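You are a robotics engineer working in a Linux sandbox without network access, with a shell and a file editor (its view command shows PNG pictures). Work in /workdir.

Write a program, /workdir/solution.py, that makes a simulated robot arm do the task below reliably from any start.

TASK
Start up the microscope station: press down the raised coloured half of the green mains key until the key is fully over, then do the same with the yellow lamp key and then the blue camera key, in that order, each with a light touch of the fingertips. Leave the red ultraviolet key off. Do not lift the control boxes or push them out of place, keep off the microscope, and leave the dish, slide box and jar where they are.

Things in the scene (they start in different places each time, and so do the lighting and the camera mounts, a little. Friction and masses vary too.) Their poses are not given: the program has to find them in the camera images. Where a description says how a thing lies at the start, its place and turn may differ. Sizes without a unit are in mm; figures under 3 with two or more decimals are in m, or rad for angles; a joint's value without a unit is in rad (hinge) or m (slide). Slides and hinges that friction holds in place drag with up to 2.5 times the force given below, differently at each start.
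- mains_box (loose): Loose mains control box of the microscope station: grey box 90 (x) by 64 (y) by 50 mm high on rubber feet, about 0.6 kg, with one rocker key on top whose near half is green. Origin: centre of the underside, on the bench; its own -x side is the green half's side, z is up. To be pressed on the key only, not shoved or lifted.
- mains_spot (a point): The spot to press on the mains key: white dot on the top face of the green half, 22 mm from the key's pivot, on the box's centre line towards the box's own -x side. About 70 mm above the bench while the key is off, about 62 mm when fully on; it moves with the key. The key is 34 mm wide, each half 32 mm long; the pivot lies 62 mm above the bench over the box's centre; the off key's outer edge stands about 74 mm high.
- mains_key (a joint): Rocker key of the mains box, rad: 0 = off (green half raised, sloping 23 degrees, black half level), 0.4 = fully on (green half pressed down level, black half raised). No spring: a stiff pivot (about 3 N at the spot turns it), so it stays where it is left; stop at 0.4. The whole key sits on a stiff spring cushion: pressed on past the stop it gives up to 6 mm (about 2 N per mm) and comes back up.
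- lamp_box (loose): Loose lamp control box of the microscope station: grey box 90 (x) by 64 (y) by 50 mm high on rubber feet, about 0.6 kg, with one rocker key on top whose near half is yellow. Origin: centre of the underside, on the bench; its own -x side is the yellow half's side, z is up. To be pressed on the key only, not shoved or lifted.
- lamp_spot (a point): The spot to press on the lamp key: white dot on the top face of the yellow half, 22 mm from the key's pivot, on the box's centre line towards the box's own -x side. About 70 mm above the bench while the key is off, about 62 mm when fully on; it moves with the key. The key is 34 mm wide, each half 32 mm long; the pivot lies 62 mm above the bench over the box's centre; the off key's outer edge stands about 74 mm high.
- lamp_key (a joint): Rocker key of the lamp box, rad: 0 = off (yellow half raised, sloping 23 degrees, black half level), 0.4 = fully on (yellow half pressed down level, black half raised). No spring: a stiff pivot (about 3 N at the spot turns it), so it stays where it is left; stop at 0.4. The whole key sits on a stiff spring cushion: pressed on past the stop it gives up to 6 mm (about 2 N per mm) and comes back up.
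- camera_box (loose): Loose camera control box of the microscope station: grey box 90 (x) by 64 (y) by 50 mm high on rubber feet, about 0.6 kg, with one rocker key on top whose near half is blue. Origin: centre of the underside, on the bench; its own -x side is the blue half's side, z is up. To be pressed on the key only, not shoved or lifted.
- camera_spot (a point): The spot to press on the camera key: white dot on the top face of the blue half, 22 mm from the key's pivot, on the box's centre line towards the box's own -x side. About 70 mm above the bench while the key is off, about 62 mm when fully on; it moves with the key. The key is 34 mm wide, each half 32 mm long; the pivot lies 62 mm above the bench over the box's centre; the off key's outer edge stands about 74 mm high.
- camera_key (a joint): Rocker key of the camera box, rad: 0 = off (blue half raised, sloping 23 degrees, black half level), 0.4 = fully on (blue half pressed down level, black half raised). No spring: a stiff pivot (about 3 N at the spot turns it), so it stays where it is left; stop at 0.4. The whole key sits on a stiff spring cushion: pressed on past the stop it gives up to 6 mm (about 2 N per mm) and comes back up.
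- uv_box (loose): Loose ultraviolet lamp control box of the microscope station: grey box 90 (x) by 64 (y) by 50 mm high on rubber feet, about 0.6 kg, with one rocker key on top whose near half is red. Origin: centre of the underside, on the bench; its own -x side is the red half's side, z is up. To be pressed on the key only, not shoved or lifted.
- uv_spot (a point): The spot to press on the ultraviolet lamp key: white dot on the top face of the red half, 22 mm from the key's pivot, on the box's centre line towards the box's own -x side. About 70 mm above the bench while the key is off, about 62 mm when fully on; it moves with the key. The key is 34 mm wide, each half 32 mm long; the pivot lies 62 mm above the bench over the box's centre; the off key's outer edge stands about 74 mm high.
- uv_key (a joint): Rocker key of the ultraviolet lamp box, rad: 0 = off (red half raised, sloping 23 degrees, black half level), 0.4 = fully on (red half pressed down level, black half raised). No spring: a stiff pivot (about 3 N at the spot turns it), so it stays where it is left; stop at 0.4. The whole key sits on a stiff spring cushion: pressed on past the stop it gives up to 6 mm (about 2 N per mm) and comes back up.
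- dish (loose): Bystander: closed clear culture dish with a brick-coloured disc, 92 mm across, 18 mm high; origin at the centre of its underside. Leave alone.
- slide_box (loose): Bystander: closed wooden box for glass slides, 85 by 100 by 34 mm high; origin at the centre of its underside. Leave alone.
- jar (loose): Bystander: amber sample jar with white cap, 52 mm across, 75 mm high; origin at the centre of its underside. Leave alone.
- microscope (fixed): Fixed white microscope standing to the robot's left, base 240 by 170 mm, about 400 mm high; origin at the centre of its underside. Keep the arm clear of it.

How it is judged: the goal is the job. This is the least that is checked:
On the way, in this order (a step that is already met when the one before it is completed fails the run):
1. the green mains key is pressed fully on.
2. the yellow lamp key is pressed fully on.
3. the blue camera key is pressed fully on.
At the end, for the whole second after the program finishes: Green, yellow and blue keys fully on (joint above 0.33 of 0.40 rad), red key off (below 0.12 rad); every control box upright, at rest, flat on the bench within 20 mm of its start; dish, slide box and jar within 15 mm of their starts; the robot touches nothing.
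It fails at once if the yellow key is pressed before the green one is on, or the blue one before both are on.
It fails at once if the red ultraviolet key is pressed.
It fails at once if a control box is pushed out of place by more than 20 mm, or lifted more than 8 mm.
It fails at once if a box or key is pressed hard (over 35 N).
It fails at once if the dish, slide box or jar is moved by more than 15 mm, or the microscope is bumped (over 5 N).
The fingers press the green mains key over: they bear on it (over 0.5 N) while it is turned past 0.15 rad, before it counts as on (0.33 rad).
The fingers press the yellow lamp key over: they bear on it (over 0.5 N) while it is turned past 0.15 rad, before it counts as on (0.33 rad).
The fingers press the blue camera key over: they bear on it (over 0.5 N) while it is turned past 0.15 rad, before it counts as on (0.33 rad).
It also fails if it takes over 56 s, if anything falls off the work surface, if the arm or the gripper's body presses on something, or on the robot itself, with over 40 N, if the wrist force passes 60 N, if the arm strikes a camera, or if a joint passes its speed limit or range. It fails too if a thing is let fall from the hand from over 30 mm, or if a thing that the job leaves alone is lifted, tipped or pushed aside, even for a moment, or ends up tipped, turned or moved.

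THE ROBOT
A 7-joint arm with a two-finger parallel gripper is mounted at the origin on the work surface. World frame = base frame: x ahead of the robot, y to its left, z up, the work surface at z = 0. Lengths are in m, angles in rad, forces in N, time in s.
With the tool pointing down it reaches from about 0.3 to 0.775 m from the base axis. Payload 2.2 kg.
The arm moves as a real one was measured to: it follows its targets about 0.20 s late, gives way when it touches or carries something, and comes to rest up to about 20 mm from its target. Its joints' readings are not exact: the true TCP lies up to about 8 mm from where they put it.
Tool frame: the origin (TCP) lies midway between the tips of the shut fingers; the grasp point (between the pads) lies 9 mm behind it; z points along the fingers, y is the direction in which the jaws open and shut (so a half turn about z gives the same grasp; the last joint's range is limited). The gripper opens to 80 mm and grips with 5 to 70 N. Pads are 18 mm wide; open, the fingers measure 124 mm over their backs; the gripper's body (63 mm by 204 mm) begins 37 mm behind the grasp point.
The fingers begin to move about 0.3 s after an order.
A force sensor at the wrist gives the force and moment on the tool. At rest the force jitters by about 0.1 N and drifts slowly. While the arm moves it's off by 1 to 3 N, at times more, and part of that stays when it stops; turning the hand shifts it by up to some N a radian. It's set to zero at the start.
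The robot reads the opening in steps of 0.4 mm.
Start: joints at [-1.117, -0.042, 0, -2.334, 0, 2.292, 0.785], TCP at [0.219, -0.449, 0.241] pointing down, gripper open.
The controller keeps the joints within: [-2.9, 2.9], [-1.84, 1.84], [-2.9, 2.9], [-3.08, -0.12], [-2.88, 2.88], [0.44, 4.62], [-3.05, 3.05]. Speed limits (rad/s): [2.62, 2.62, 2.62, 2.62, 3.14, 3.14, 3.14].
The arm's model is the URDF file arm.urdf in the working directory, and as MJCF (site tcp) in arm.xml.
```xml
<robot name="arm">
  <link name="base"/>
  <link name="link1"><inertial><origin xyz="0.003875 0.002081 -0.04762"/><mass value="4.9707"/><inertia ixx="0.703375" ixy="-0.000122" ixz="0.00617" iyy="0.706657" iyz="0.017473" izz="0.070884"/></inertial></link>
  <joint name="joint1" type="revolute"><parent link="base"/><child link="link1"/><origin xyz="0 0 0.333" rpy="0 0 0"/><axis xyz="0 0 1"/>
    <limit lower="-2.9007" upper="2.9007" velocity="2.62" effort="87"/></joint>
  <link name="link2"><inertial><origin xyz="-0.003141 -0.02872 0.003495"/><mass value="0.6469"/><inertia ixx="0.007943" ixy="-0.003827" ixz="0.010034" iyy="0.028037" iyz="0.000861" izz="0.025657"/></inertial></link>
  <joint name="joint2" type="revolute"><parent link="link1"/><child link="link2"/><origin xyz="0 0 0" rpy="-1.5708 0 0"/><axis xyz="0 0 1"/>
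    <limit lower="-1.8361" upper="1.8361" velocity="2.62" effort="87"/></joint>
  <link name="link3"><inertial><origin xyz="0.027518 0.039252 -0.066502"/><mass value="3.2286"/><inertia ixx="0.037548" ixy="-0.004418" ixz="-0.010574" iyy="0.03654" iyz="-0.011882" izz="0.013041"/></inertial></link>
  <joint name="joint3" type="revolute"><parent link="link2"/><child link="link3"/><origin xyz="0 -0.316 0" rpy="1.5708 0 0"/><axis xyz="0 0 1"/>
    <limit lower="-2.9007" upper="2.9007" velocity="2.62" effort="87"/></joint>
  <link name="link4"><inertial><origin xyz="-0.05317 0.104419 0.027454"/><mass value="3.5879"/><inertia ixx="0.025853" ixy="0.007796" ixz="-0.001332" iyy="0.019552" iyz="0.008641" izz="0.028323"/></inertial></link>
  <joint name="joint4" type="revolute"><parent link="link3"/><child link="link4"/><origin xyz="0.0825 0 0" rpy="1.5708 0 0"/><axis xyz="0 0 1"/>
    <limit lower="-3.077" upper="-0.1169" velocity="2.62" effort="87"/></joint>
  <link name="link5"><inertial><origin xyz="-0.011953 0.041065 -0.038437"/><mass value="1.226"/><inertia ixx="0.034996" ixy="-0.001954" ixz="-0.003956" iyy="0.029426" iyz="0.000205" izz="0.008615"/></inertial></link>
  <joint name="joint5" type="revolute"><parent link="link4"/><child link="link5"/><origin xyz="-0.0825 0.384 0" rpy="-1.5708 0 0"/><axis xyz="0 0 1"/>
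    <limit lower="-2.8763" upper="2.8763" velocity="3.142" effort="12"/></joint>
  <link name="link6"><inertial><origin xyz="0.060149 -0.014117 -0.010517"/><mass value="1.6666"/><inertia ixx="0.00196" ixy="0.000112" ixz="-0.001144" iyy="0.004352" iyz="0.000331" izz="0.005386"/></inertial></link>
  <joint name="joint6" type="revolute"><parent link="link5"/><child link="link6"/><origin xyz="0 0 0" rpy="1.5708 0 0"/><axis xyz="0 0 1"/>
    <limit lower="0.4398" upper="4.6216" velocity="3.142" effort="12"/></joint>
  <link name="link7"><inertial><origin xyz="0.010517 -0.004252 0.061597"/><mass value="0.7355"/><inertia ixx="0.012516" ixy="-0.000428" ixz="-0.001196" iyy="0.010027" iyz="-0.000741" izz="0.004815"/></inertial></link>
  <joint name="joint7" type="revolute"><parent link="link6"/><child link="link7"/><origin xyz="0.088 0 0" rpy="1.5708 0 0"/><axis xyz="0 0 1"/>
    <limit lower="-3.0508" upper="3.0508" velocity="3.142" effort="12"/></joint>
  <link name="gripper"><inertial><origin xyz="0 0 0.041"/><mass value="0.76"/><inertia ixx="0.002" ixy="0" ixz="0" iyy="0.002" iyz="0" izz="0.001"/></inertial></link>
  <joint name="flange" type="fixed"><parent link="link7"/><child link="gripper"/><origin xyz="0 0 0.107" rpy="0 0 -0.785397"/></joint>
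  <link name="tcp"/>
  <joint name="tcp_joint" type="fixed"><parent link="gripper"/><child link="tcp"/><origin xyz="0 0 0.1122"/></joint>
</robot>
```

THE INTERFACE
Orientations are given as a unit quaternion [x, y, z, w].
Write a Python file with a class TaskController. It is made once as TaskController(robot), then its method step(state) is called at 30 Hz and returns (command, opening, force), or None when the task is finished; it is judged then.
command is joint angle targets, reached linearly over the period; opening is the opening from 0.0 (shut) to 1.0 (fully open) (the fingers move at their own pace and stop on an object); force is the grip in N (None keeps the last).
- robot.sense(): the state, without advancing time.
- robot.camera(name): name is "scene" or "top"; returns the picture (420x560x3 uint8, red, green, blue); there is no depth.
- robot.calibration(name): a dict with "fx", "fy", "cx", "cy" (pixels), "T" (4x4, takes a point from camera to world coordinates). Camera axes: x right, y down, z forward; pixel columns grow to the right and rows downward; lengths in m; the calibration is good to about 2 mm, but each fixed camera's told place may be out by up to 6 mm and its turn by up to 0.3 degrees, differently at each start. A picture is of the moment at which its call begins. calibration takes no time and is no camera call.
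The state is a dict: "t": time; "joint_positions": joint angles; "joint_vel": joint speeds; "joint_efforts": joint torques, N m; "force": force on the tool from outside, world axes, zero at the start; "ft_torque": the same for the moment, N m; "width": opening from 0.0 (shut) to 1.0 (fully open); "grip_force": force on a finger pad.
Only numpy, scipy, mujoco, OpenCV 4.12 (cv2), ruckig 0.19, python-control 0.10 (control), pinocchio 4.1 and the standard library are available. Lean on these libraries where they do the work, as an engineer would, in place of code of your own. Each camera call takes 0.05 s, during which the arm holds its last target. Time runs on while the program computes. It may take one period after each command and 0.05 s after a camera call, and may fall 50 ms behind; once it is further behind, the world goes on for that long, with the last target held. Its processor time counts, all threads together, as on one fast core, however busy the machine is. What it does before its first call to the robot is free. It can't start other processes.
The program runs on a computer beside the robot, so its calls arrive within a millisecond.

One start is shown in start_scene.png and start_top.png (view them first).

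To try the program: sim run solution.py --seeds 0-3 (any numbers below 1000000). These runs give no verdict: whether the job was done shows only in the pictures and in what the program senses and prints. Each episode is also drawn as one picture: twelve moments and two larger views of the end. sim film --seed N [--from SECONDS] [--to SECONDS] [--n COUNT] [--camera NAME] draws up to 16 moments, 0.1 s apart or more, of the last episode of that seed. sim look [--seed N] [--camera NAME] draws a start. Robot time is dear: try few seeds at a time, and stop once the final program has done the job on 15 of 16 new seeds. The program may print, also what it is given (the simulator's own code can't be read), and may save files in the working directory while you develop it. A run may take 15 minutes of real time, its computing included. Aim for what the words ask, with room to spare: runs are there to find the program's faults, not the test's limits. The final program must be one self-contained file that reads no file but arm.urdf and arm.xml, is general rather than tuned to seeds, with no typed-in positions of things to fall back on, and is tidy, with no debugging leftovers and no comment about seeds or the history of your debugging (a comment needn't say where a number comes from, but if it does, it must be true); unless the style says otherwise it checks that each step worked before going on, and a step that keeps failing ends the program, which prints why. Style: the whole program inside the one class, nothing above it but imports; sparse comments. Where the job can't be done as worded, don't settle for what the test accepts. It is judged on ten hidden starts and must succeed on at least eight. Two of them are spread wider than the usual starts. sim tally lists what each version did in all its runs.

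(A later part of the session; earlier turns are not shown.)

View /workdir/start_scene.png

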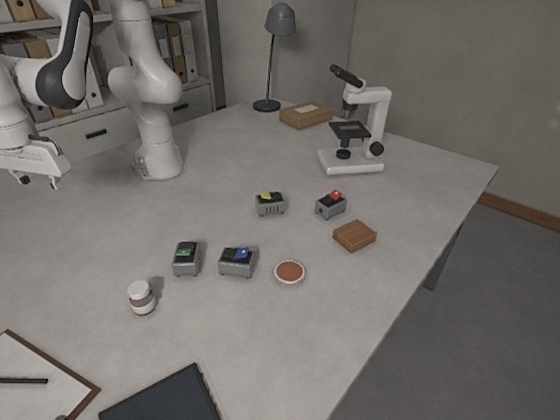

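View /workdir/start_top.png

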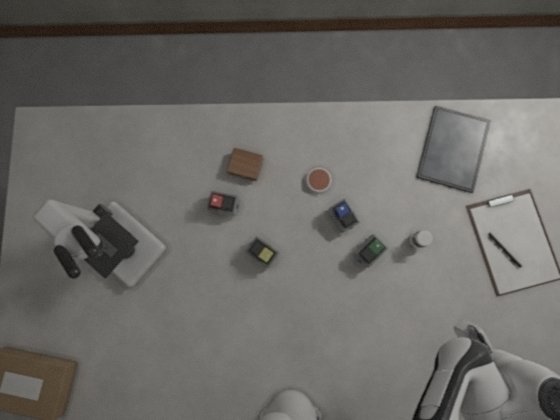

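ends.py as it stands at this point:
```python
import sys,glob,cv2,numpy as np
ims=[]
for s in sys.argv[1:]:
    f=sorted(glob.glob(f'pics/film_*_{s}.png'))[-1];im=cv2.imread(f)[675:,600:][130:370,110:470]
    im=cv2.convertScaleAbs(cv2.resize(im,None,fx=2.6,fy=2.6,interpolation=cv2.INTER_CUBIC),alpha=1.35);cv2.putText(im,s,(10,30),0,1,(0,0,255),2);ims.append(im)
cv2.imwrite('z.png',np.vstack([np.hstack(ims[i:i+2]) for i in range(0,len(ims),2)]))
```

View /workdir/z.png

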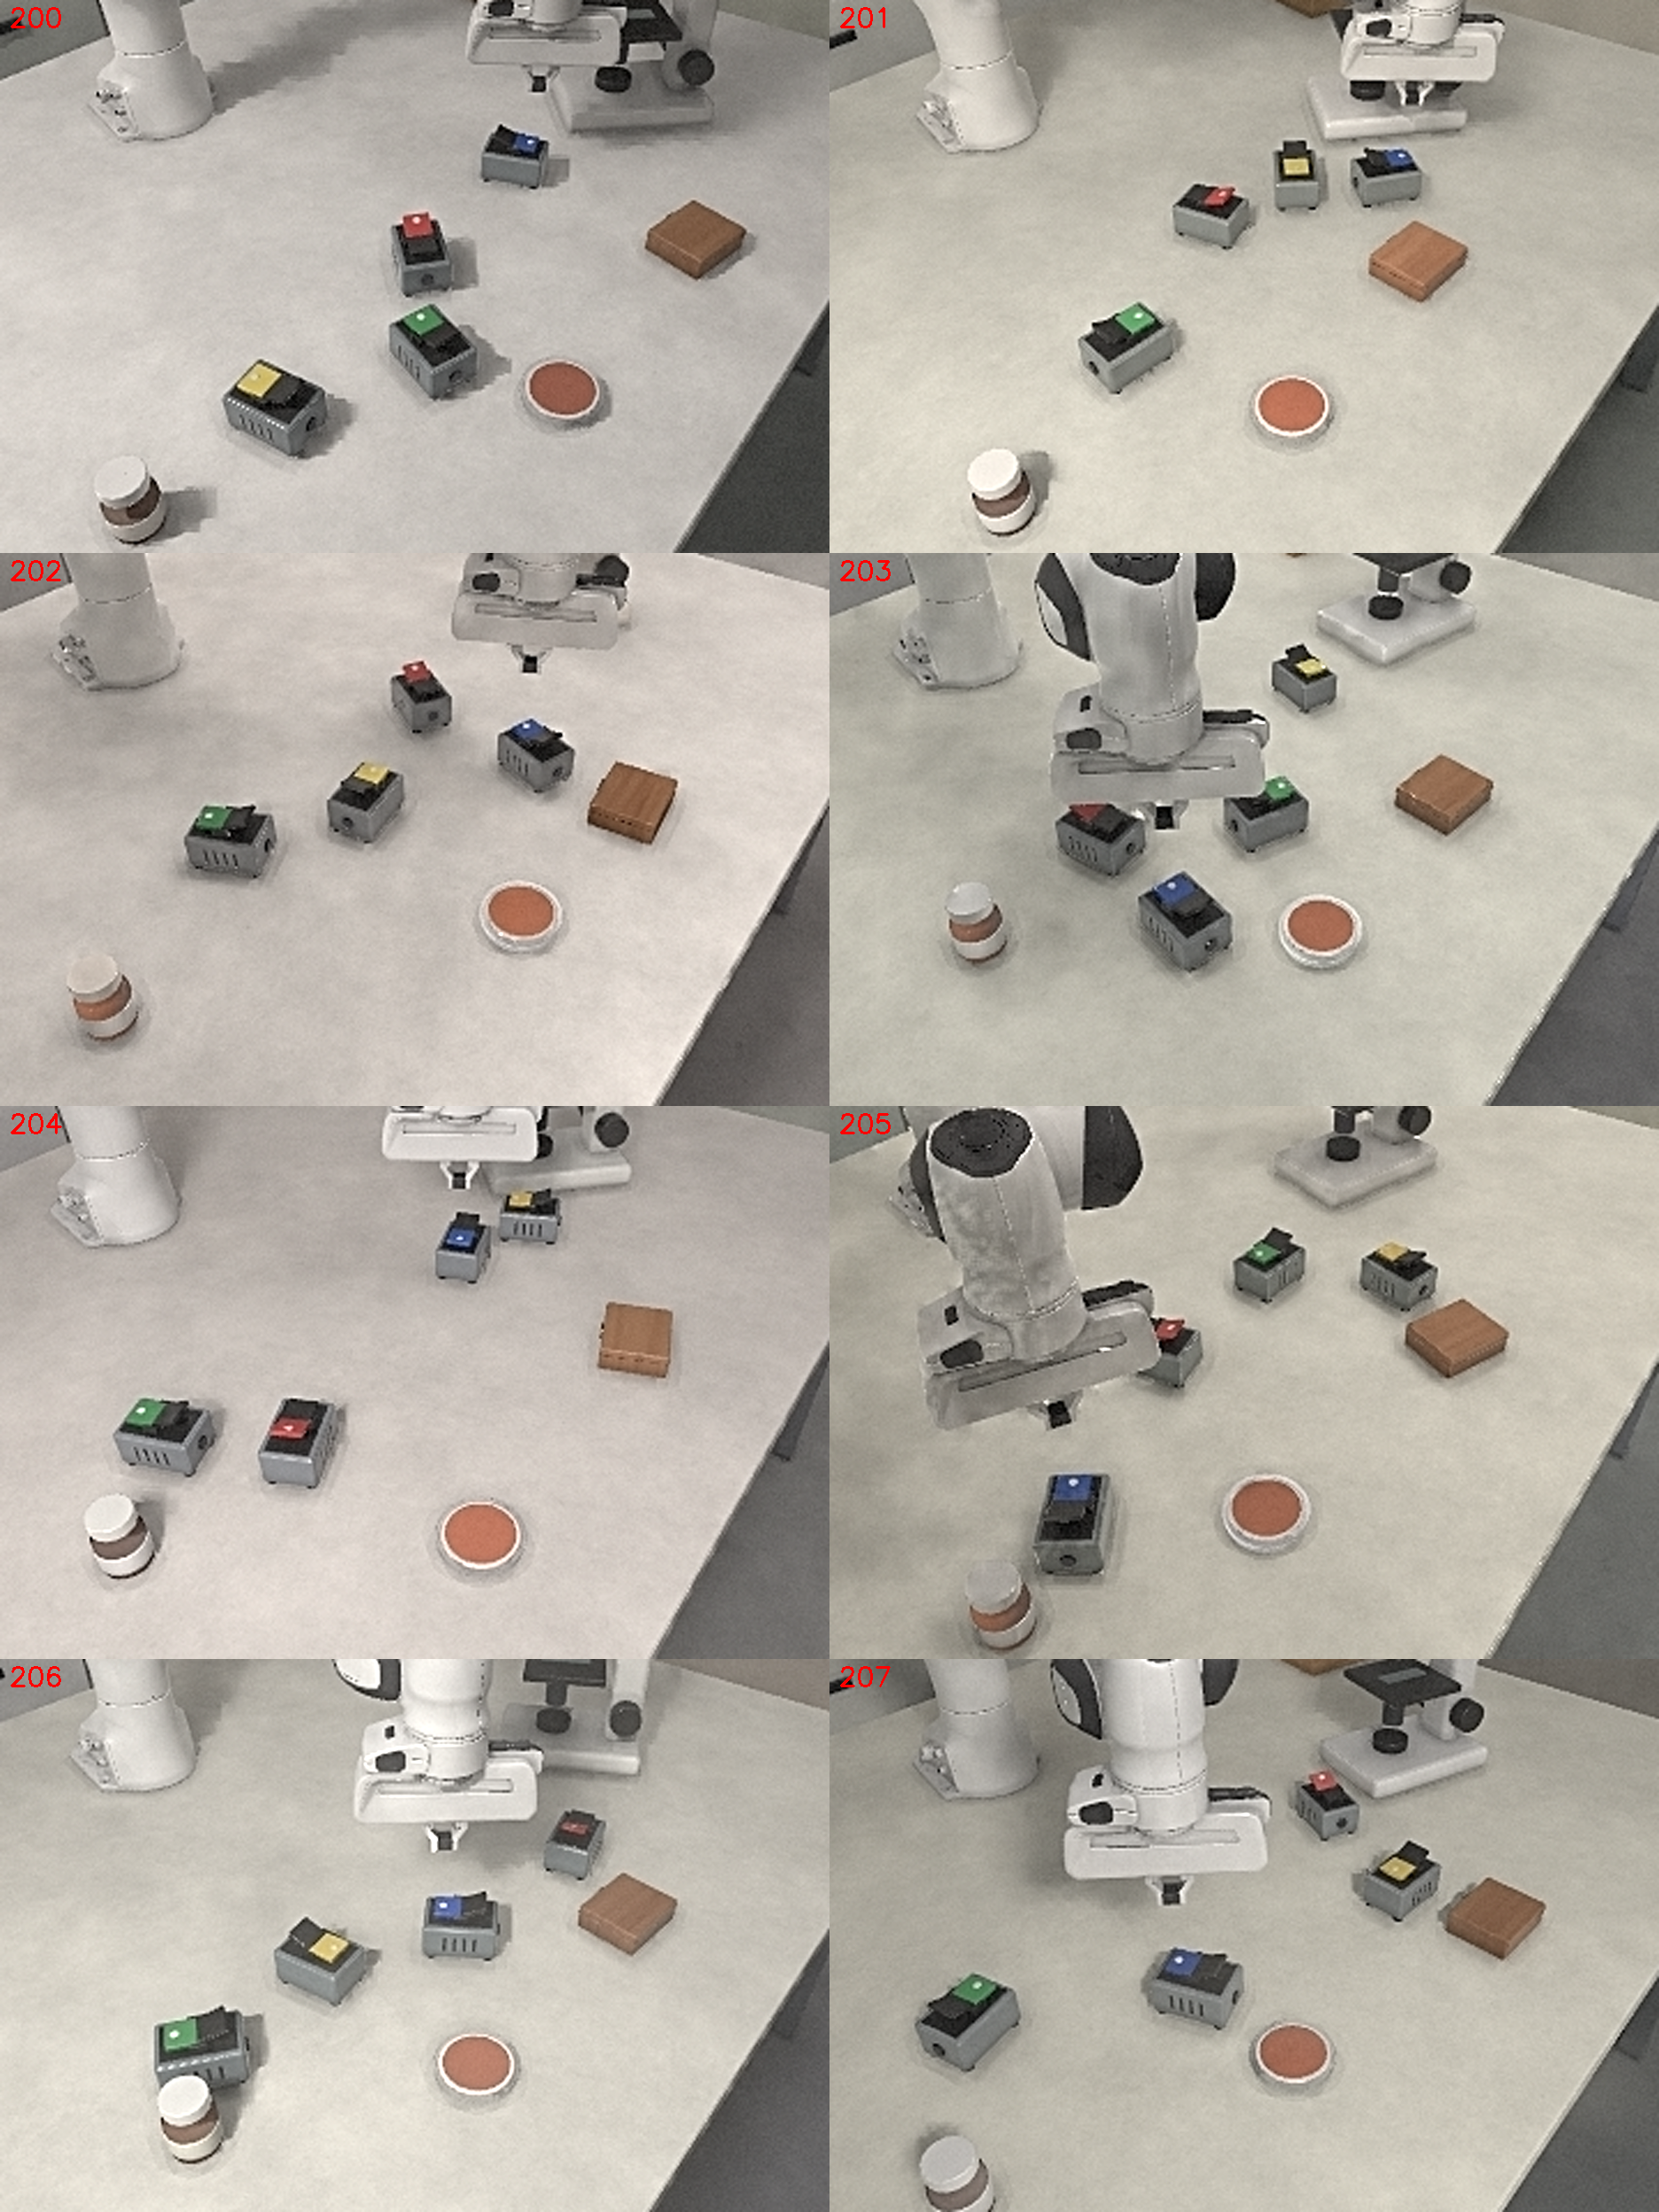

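```bash
cd /workdir; sim run solution.py --seeds 208-215 | grep -v drawn; python ends.py 208 209 210 211 212 213 214 215; sim tally
```

View /workdir/z.png

```text
seed 208: ran (30.28 s, 0.55 s of it while the program computed)
  peaks (forces smoothed over 0.04 s; joint_speed as a share of its limit): {'wrist_N': 9.65, 'joint_speed': 0.35}
  printed:
    The green key is on: stroke 11.2 mm, seen at 0.36 rad, box moved 0.3 mm.
    The yellow key is on: stroke 11.2 mm, seen at 0.41 rad, box moved 1.3 mm.
    The blue key is on: stroke 11.5 mm, seen at 0.37 rad, box moved 0.4 mm.
seed 209: ran (29.72 s, 0.53 s of it while the program computed)
  peaks (forces smoothed over 0.04 s; joint_speed as a share of its limit): {'wrist_N': 9.35, 'joint_speed': 0.46}
  printed:
    The green key is on: stroke 11.4 mm, seen at 0.20 rad, box moved 0.4 mm.
    The yellow key is on: stroke 10.8 mm, seen at 0.40 rad, box moved 0.9 mm.
    The blue key is on: stroke 10.0 mm, seen at 0.40 rad, box moved 0.5 mm.
seed 210: ran (29.81 s, 0.54 s of it while the program computed)
  peaks (forces smoothed over 0.04 s; joint_speed as a share of its limit): {'wrist_N': 9.25, 'joint_speed': 0.35}
  printed:
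    The green key is on: stroke 10.8 mm, seen at 0.29 rad, box moved 0.7 mm.
    The yellow key is on: stroke 11.4 mm, seen at 0.35 rad, box moved 0.4 mm.
    The blue key is on: stroke 11.1 mm, seen at 0.42 rad, box moved 1.0 mm.
seed 211: ran (29.56 s, 0.53 s of it while the program computed)
  peaks (forces smoothed over 0.04 s; joint_speed as a share of its limit): {'wrist_N': 9.57, 'joint_speed': 0.33}
  printed:
    The green key is on: stroke 10.7 mm, seen at 0.38 rad, box moved 0.8 mm.
    The yellow key is on: stroke 10.6 mm, seen at 0.34 rad, box moved 0.4 mm.
    The blue key is on: stroke 11.2 mm, seen at 0.37 rad, box moved 0.5 mm.
seed 212: ran (30.93 s, 0.53 s of it while the program computed)
  peaks (forces smoothed over 0.04 s; joint_speed as a share of its limit): {'wrist_N': 9.98, 'joint_speed': 0.35}
  printed:
    The green key is on: stroke 11.7 mm, seen at 0.38 rad, box moved 0.7 mm.
    The yellow key is on: stroke 11.1 mm, seen at 0.32 rad, box moved 0.6 mm.
    The blue key is on: stroke 11.2 mm, seen at 0.39 rad, box moved 1.3 mm.
seed 213: ran (30.53 s, 0.57 s of it while the program computed)
  peaks (forces smoothed over 0.04 s; joint_speed as a share of its limit): {'wrist_N': 9.32, 'joint_speed': 0.44}
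  printed:
    The green key is on: stroke 10.9 mm, seen at 0.44 rad, box moved 0.5 mm.
    The yellow key is on: stroke 11.2 mm, seen at 0.37 rad, box moved 0.8 mm.
    The blue key is on: stroke 11.4 mm, seen at 0.44 rad, box moved 0.4 mm.
seed 214: ran (30.97 s, 0.51 s of it while the program computed)
  peaks (forces smoothed over 0.04 s; joint_speed as a share of its limit): {'wrist_N': 10.54, 'joint_speed': 0.36}
  printed:
    The green key is on: stroke 10.8 mm, seen at 0.37 rad, box moved 1.1 mm.
    The yellow key is on: stroke 11.3 mm, seen at 0.37 rad, box moved 0.1 mm.
    The blue key is on: stroke 11.1 mm, seen at 0.39 rad, box moved 0.7 mm.
seed 215: ran (31.14 s, 0.54 s of it while the program computed)
  peaks (forces smoothed over 0.04 s; joint_speed as a share of its limit): {'wrist_N': 10.81, 'joint_speed': 0.35}
  printed:
    The green key is on: stroke 10.8 mm, seen at 0.41 rad, box moved 0.8 mm.
    The yellow key is on: stroke 10.5 mm, seen at 0.38 rad, box moved 0.2 mm.
    The blue key is on: stroke 10.7 mm, seen at 0.41 rad, box moved 0.2 mm.
8 run
version 1, grab.py: 8 runs, on seeds 0-7; peak wrist force 0 N, highest fall 0 mm, largest shift of a thing to be left alone 0 mm
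version 2, dev.py: 2 runs, on seeds 0-1; peak wrist force 11 N, highest fall 0 mm, largest shift of a thing to be left alone 0 mm
version 3, dev.py: 3 runs, on seeds 1-3; peak wrist force 10 N, highest fall 0 mm, largest shift of a thing to be left alone 0 mm
version 4, dev.py: 1 runs, on seeds 2; peak wrist force 10 N, highest fall 0 mm, largest shift of a thing to be left alone 0 mm
version 5, bad.py: 1 runs, on seeds 5; peak wrist force 13 N, highest fall 0 mm, largest shift of a thing to be left alone 0 mm
version 6, solution.py: 16 runs, on seeds 100-115; peak wrist force 18 N, highest fall 0 mm, largest shift of a thing to be left alone 0 mm
version 7, dev.py: 2 runs, on seeds 110,115; peak wrist force 18 N, highest fall 0 mm, largest shift of a thing to be left alone 0 mm
version 8, solution.py: 2 runs, on seeds 110,115; peak wrist force 10 N, highest fall 0 mm, largest shift of a thing to be left alone 0 mm
version 9, solution.py as it stands: 16 runs, on seeds 200-215; peak wrist force 11 N, highest fall 0 mm, largest shift of a thing to be left alone 0 mm
```

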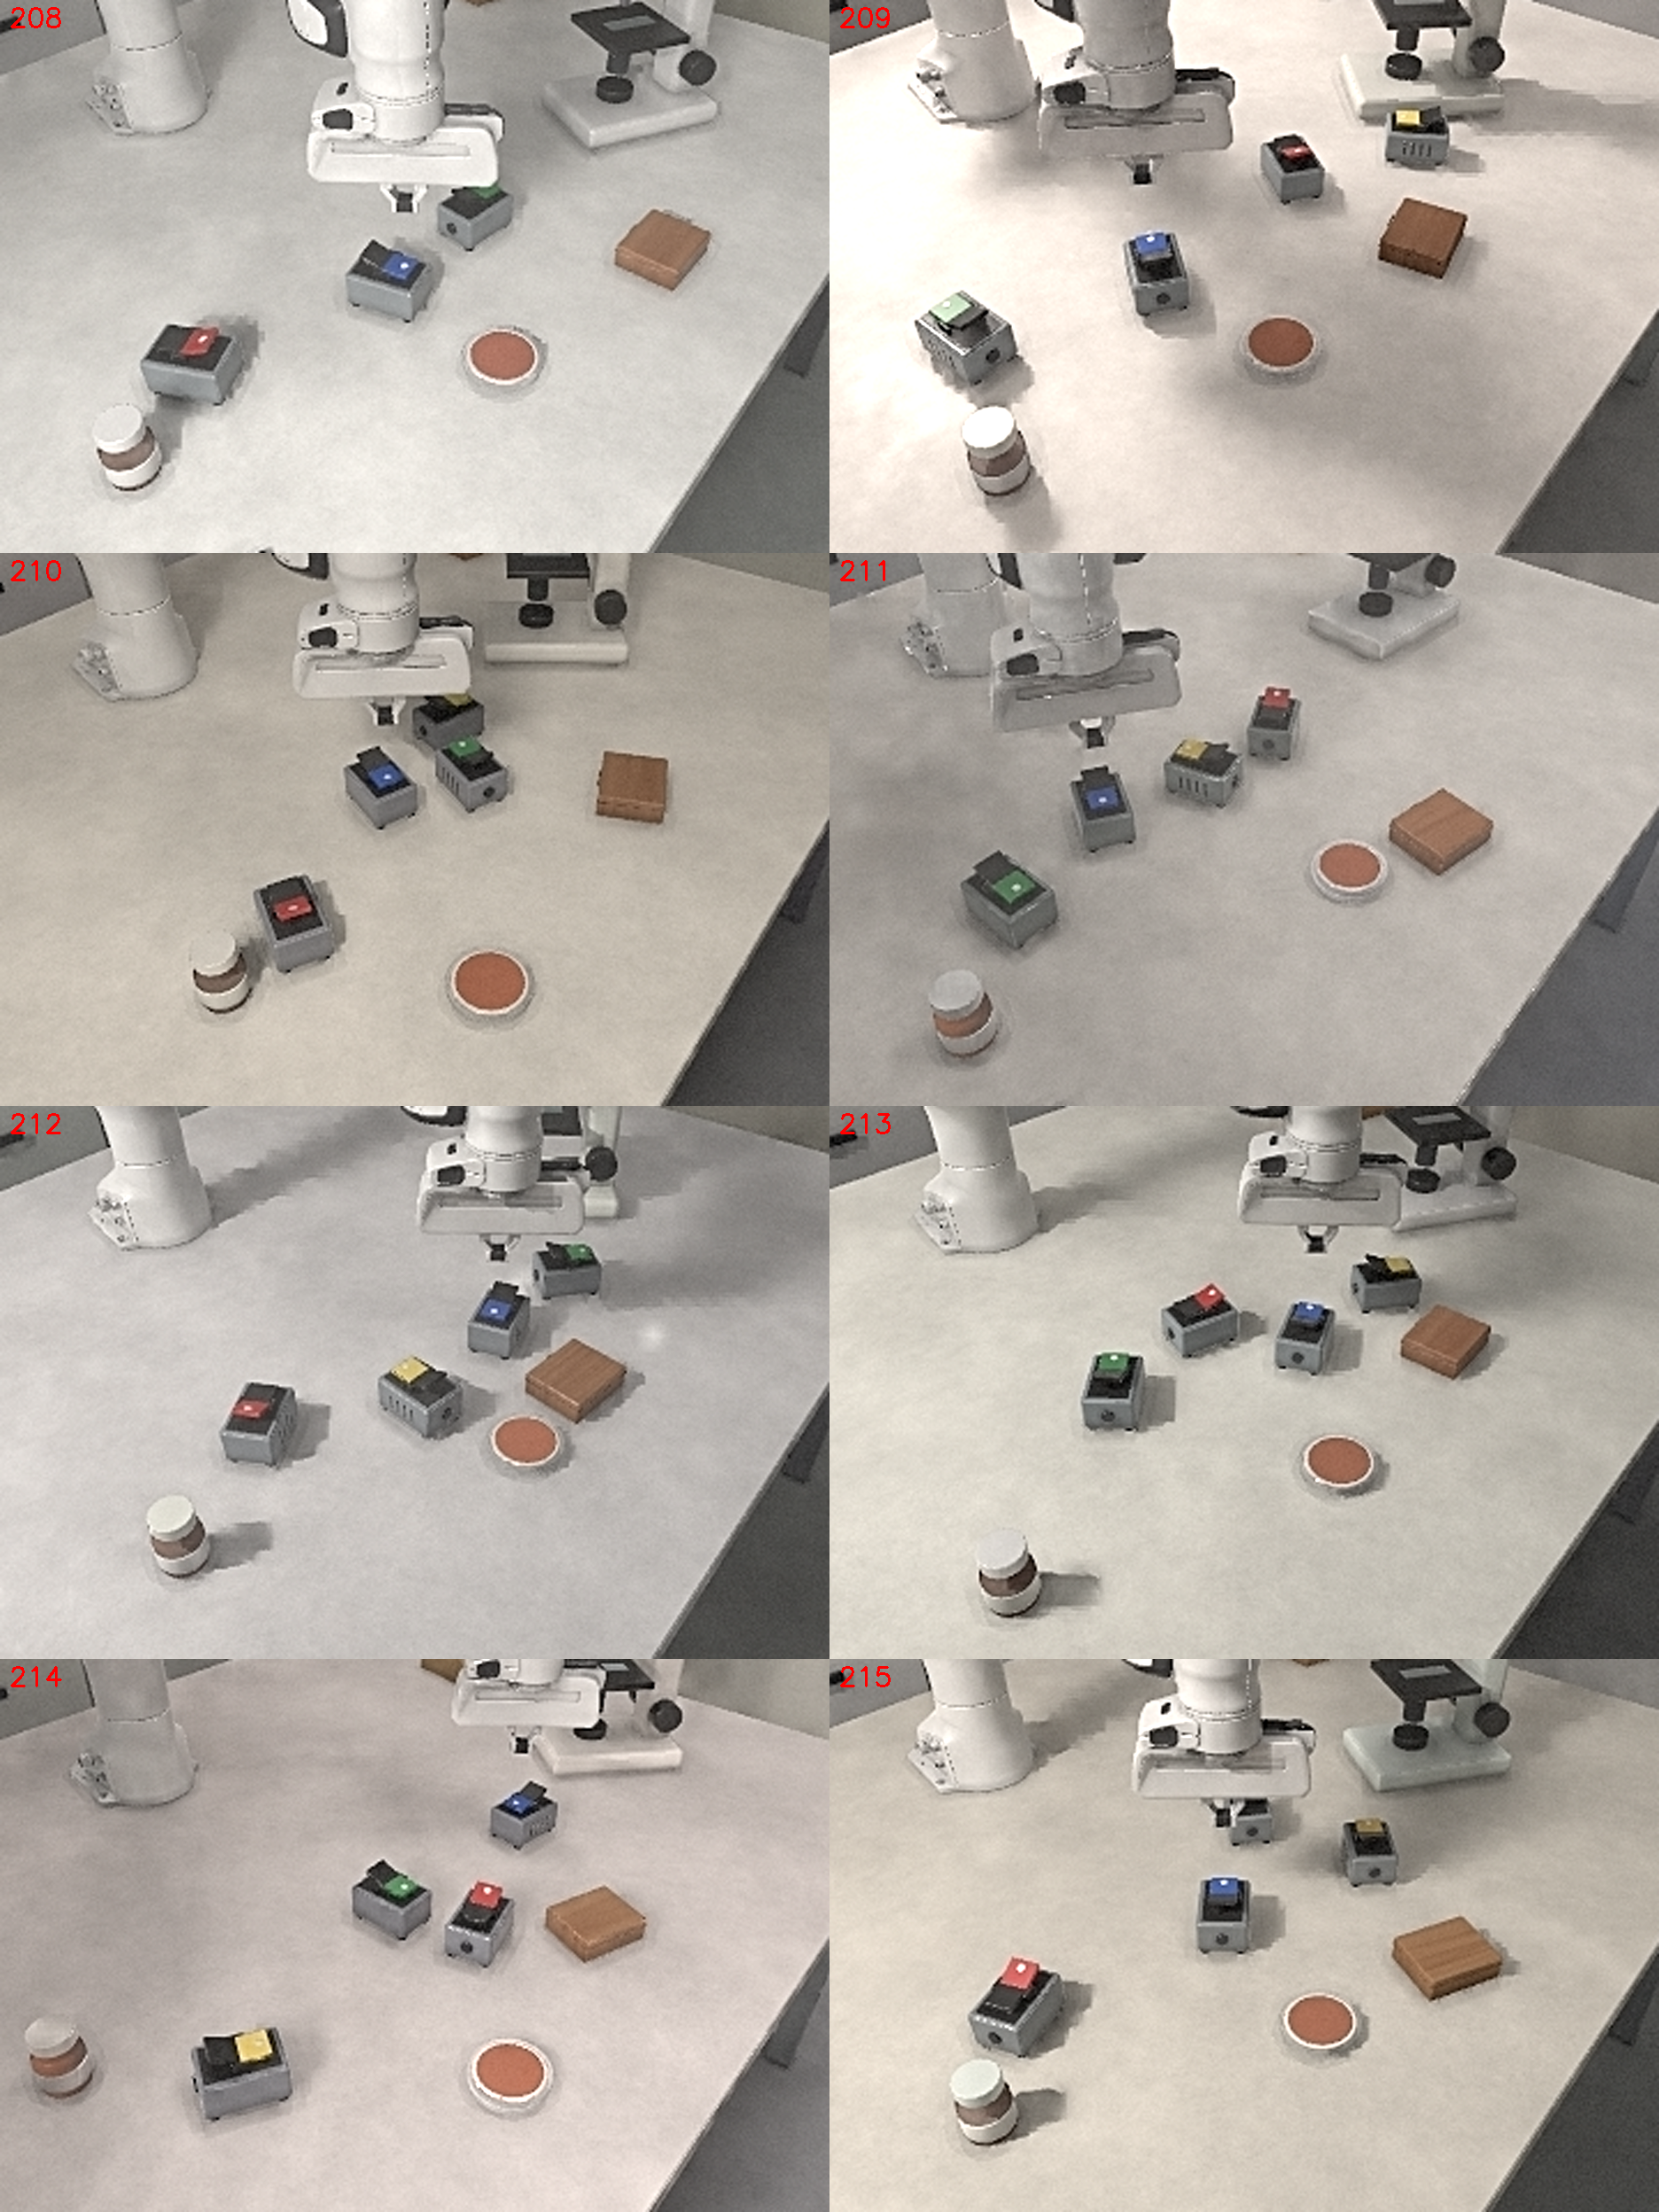

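```bash
cd /workdir; rm -rf data old old2 __pycache__ bad.py cand.py crops.py dev.py ends.py ev.py fing.py fit2.py fit3.py geo.py grab.py hook.py mont.py off.py plot.py sph.py st2.py stress.py tri.py v1.py v2.py zoom.py m.png p.png z.png top.png scene.png; ls; sim tally | tail -1
```

```text
arm.urdf
arm.xml
pics
solution.py
start_scene.png
start_top.png
version 9, solution.py as it stands: 16 runs, on seeds 200-215; peak wrist force 11 N, highest fall 0 mm, largest shift of a thing to be left alone 0 mm
```

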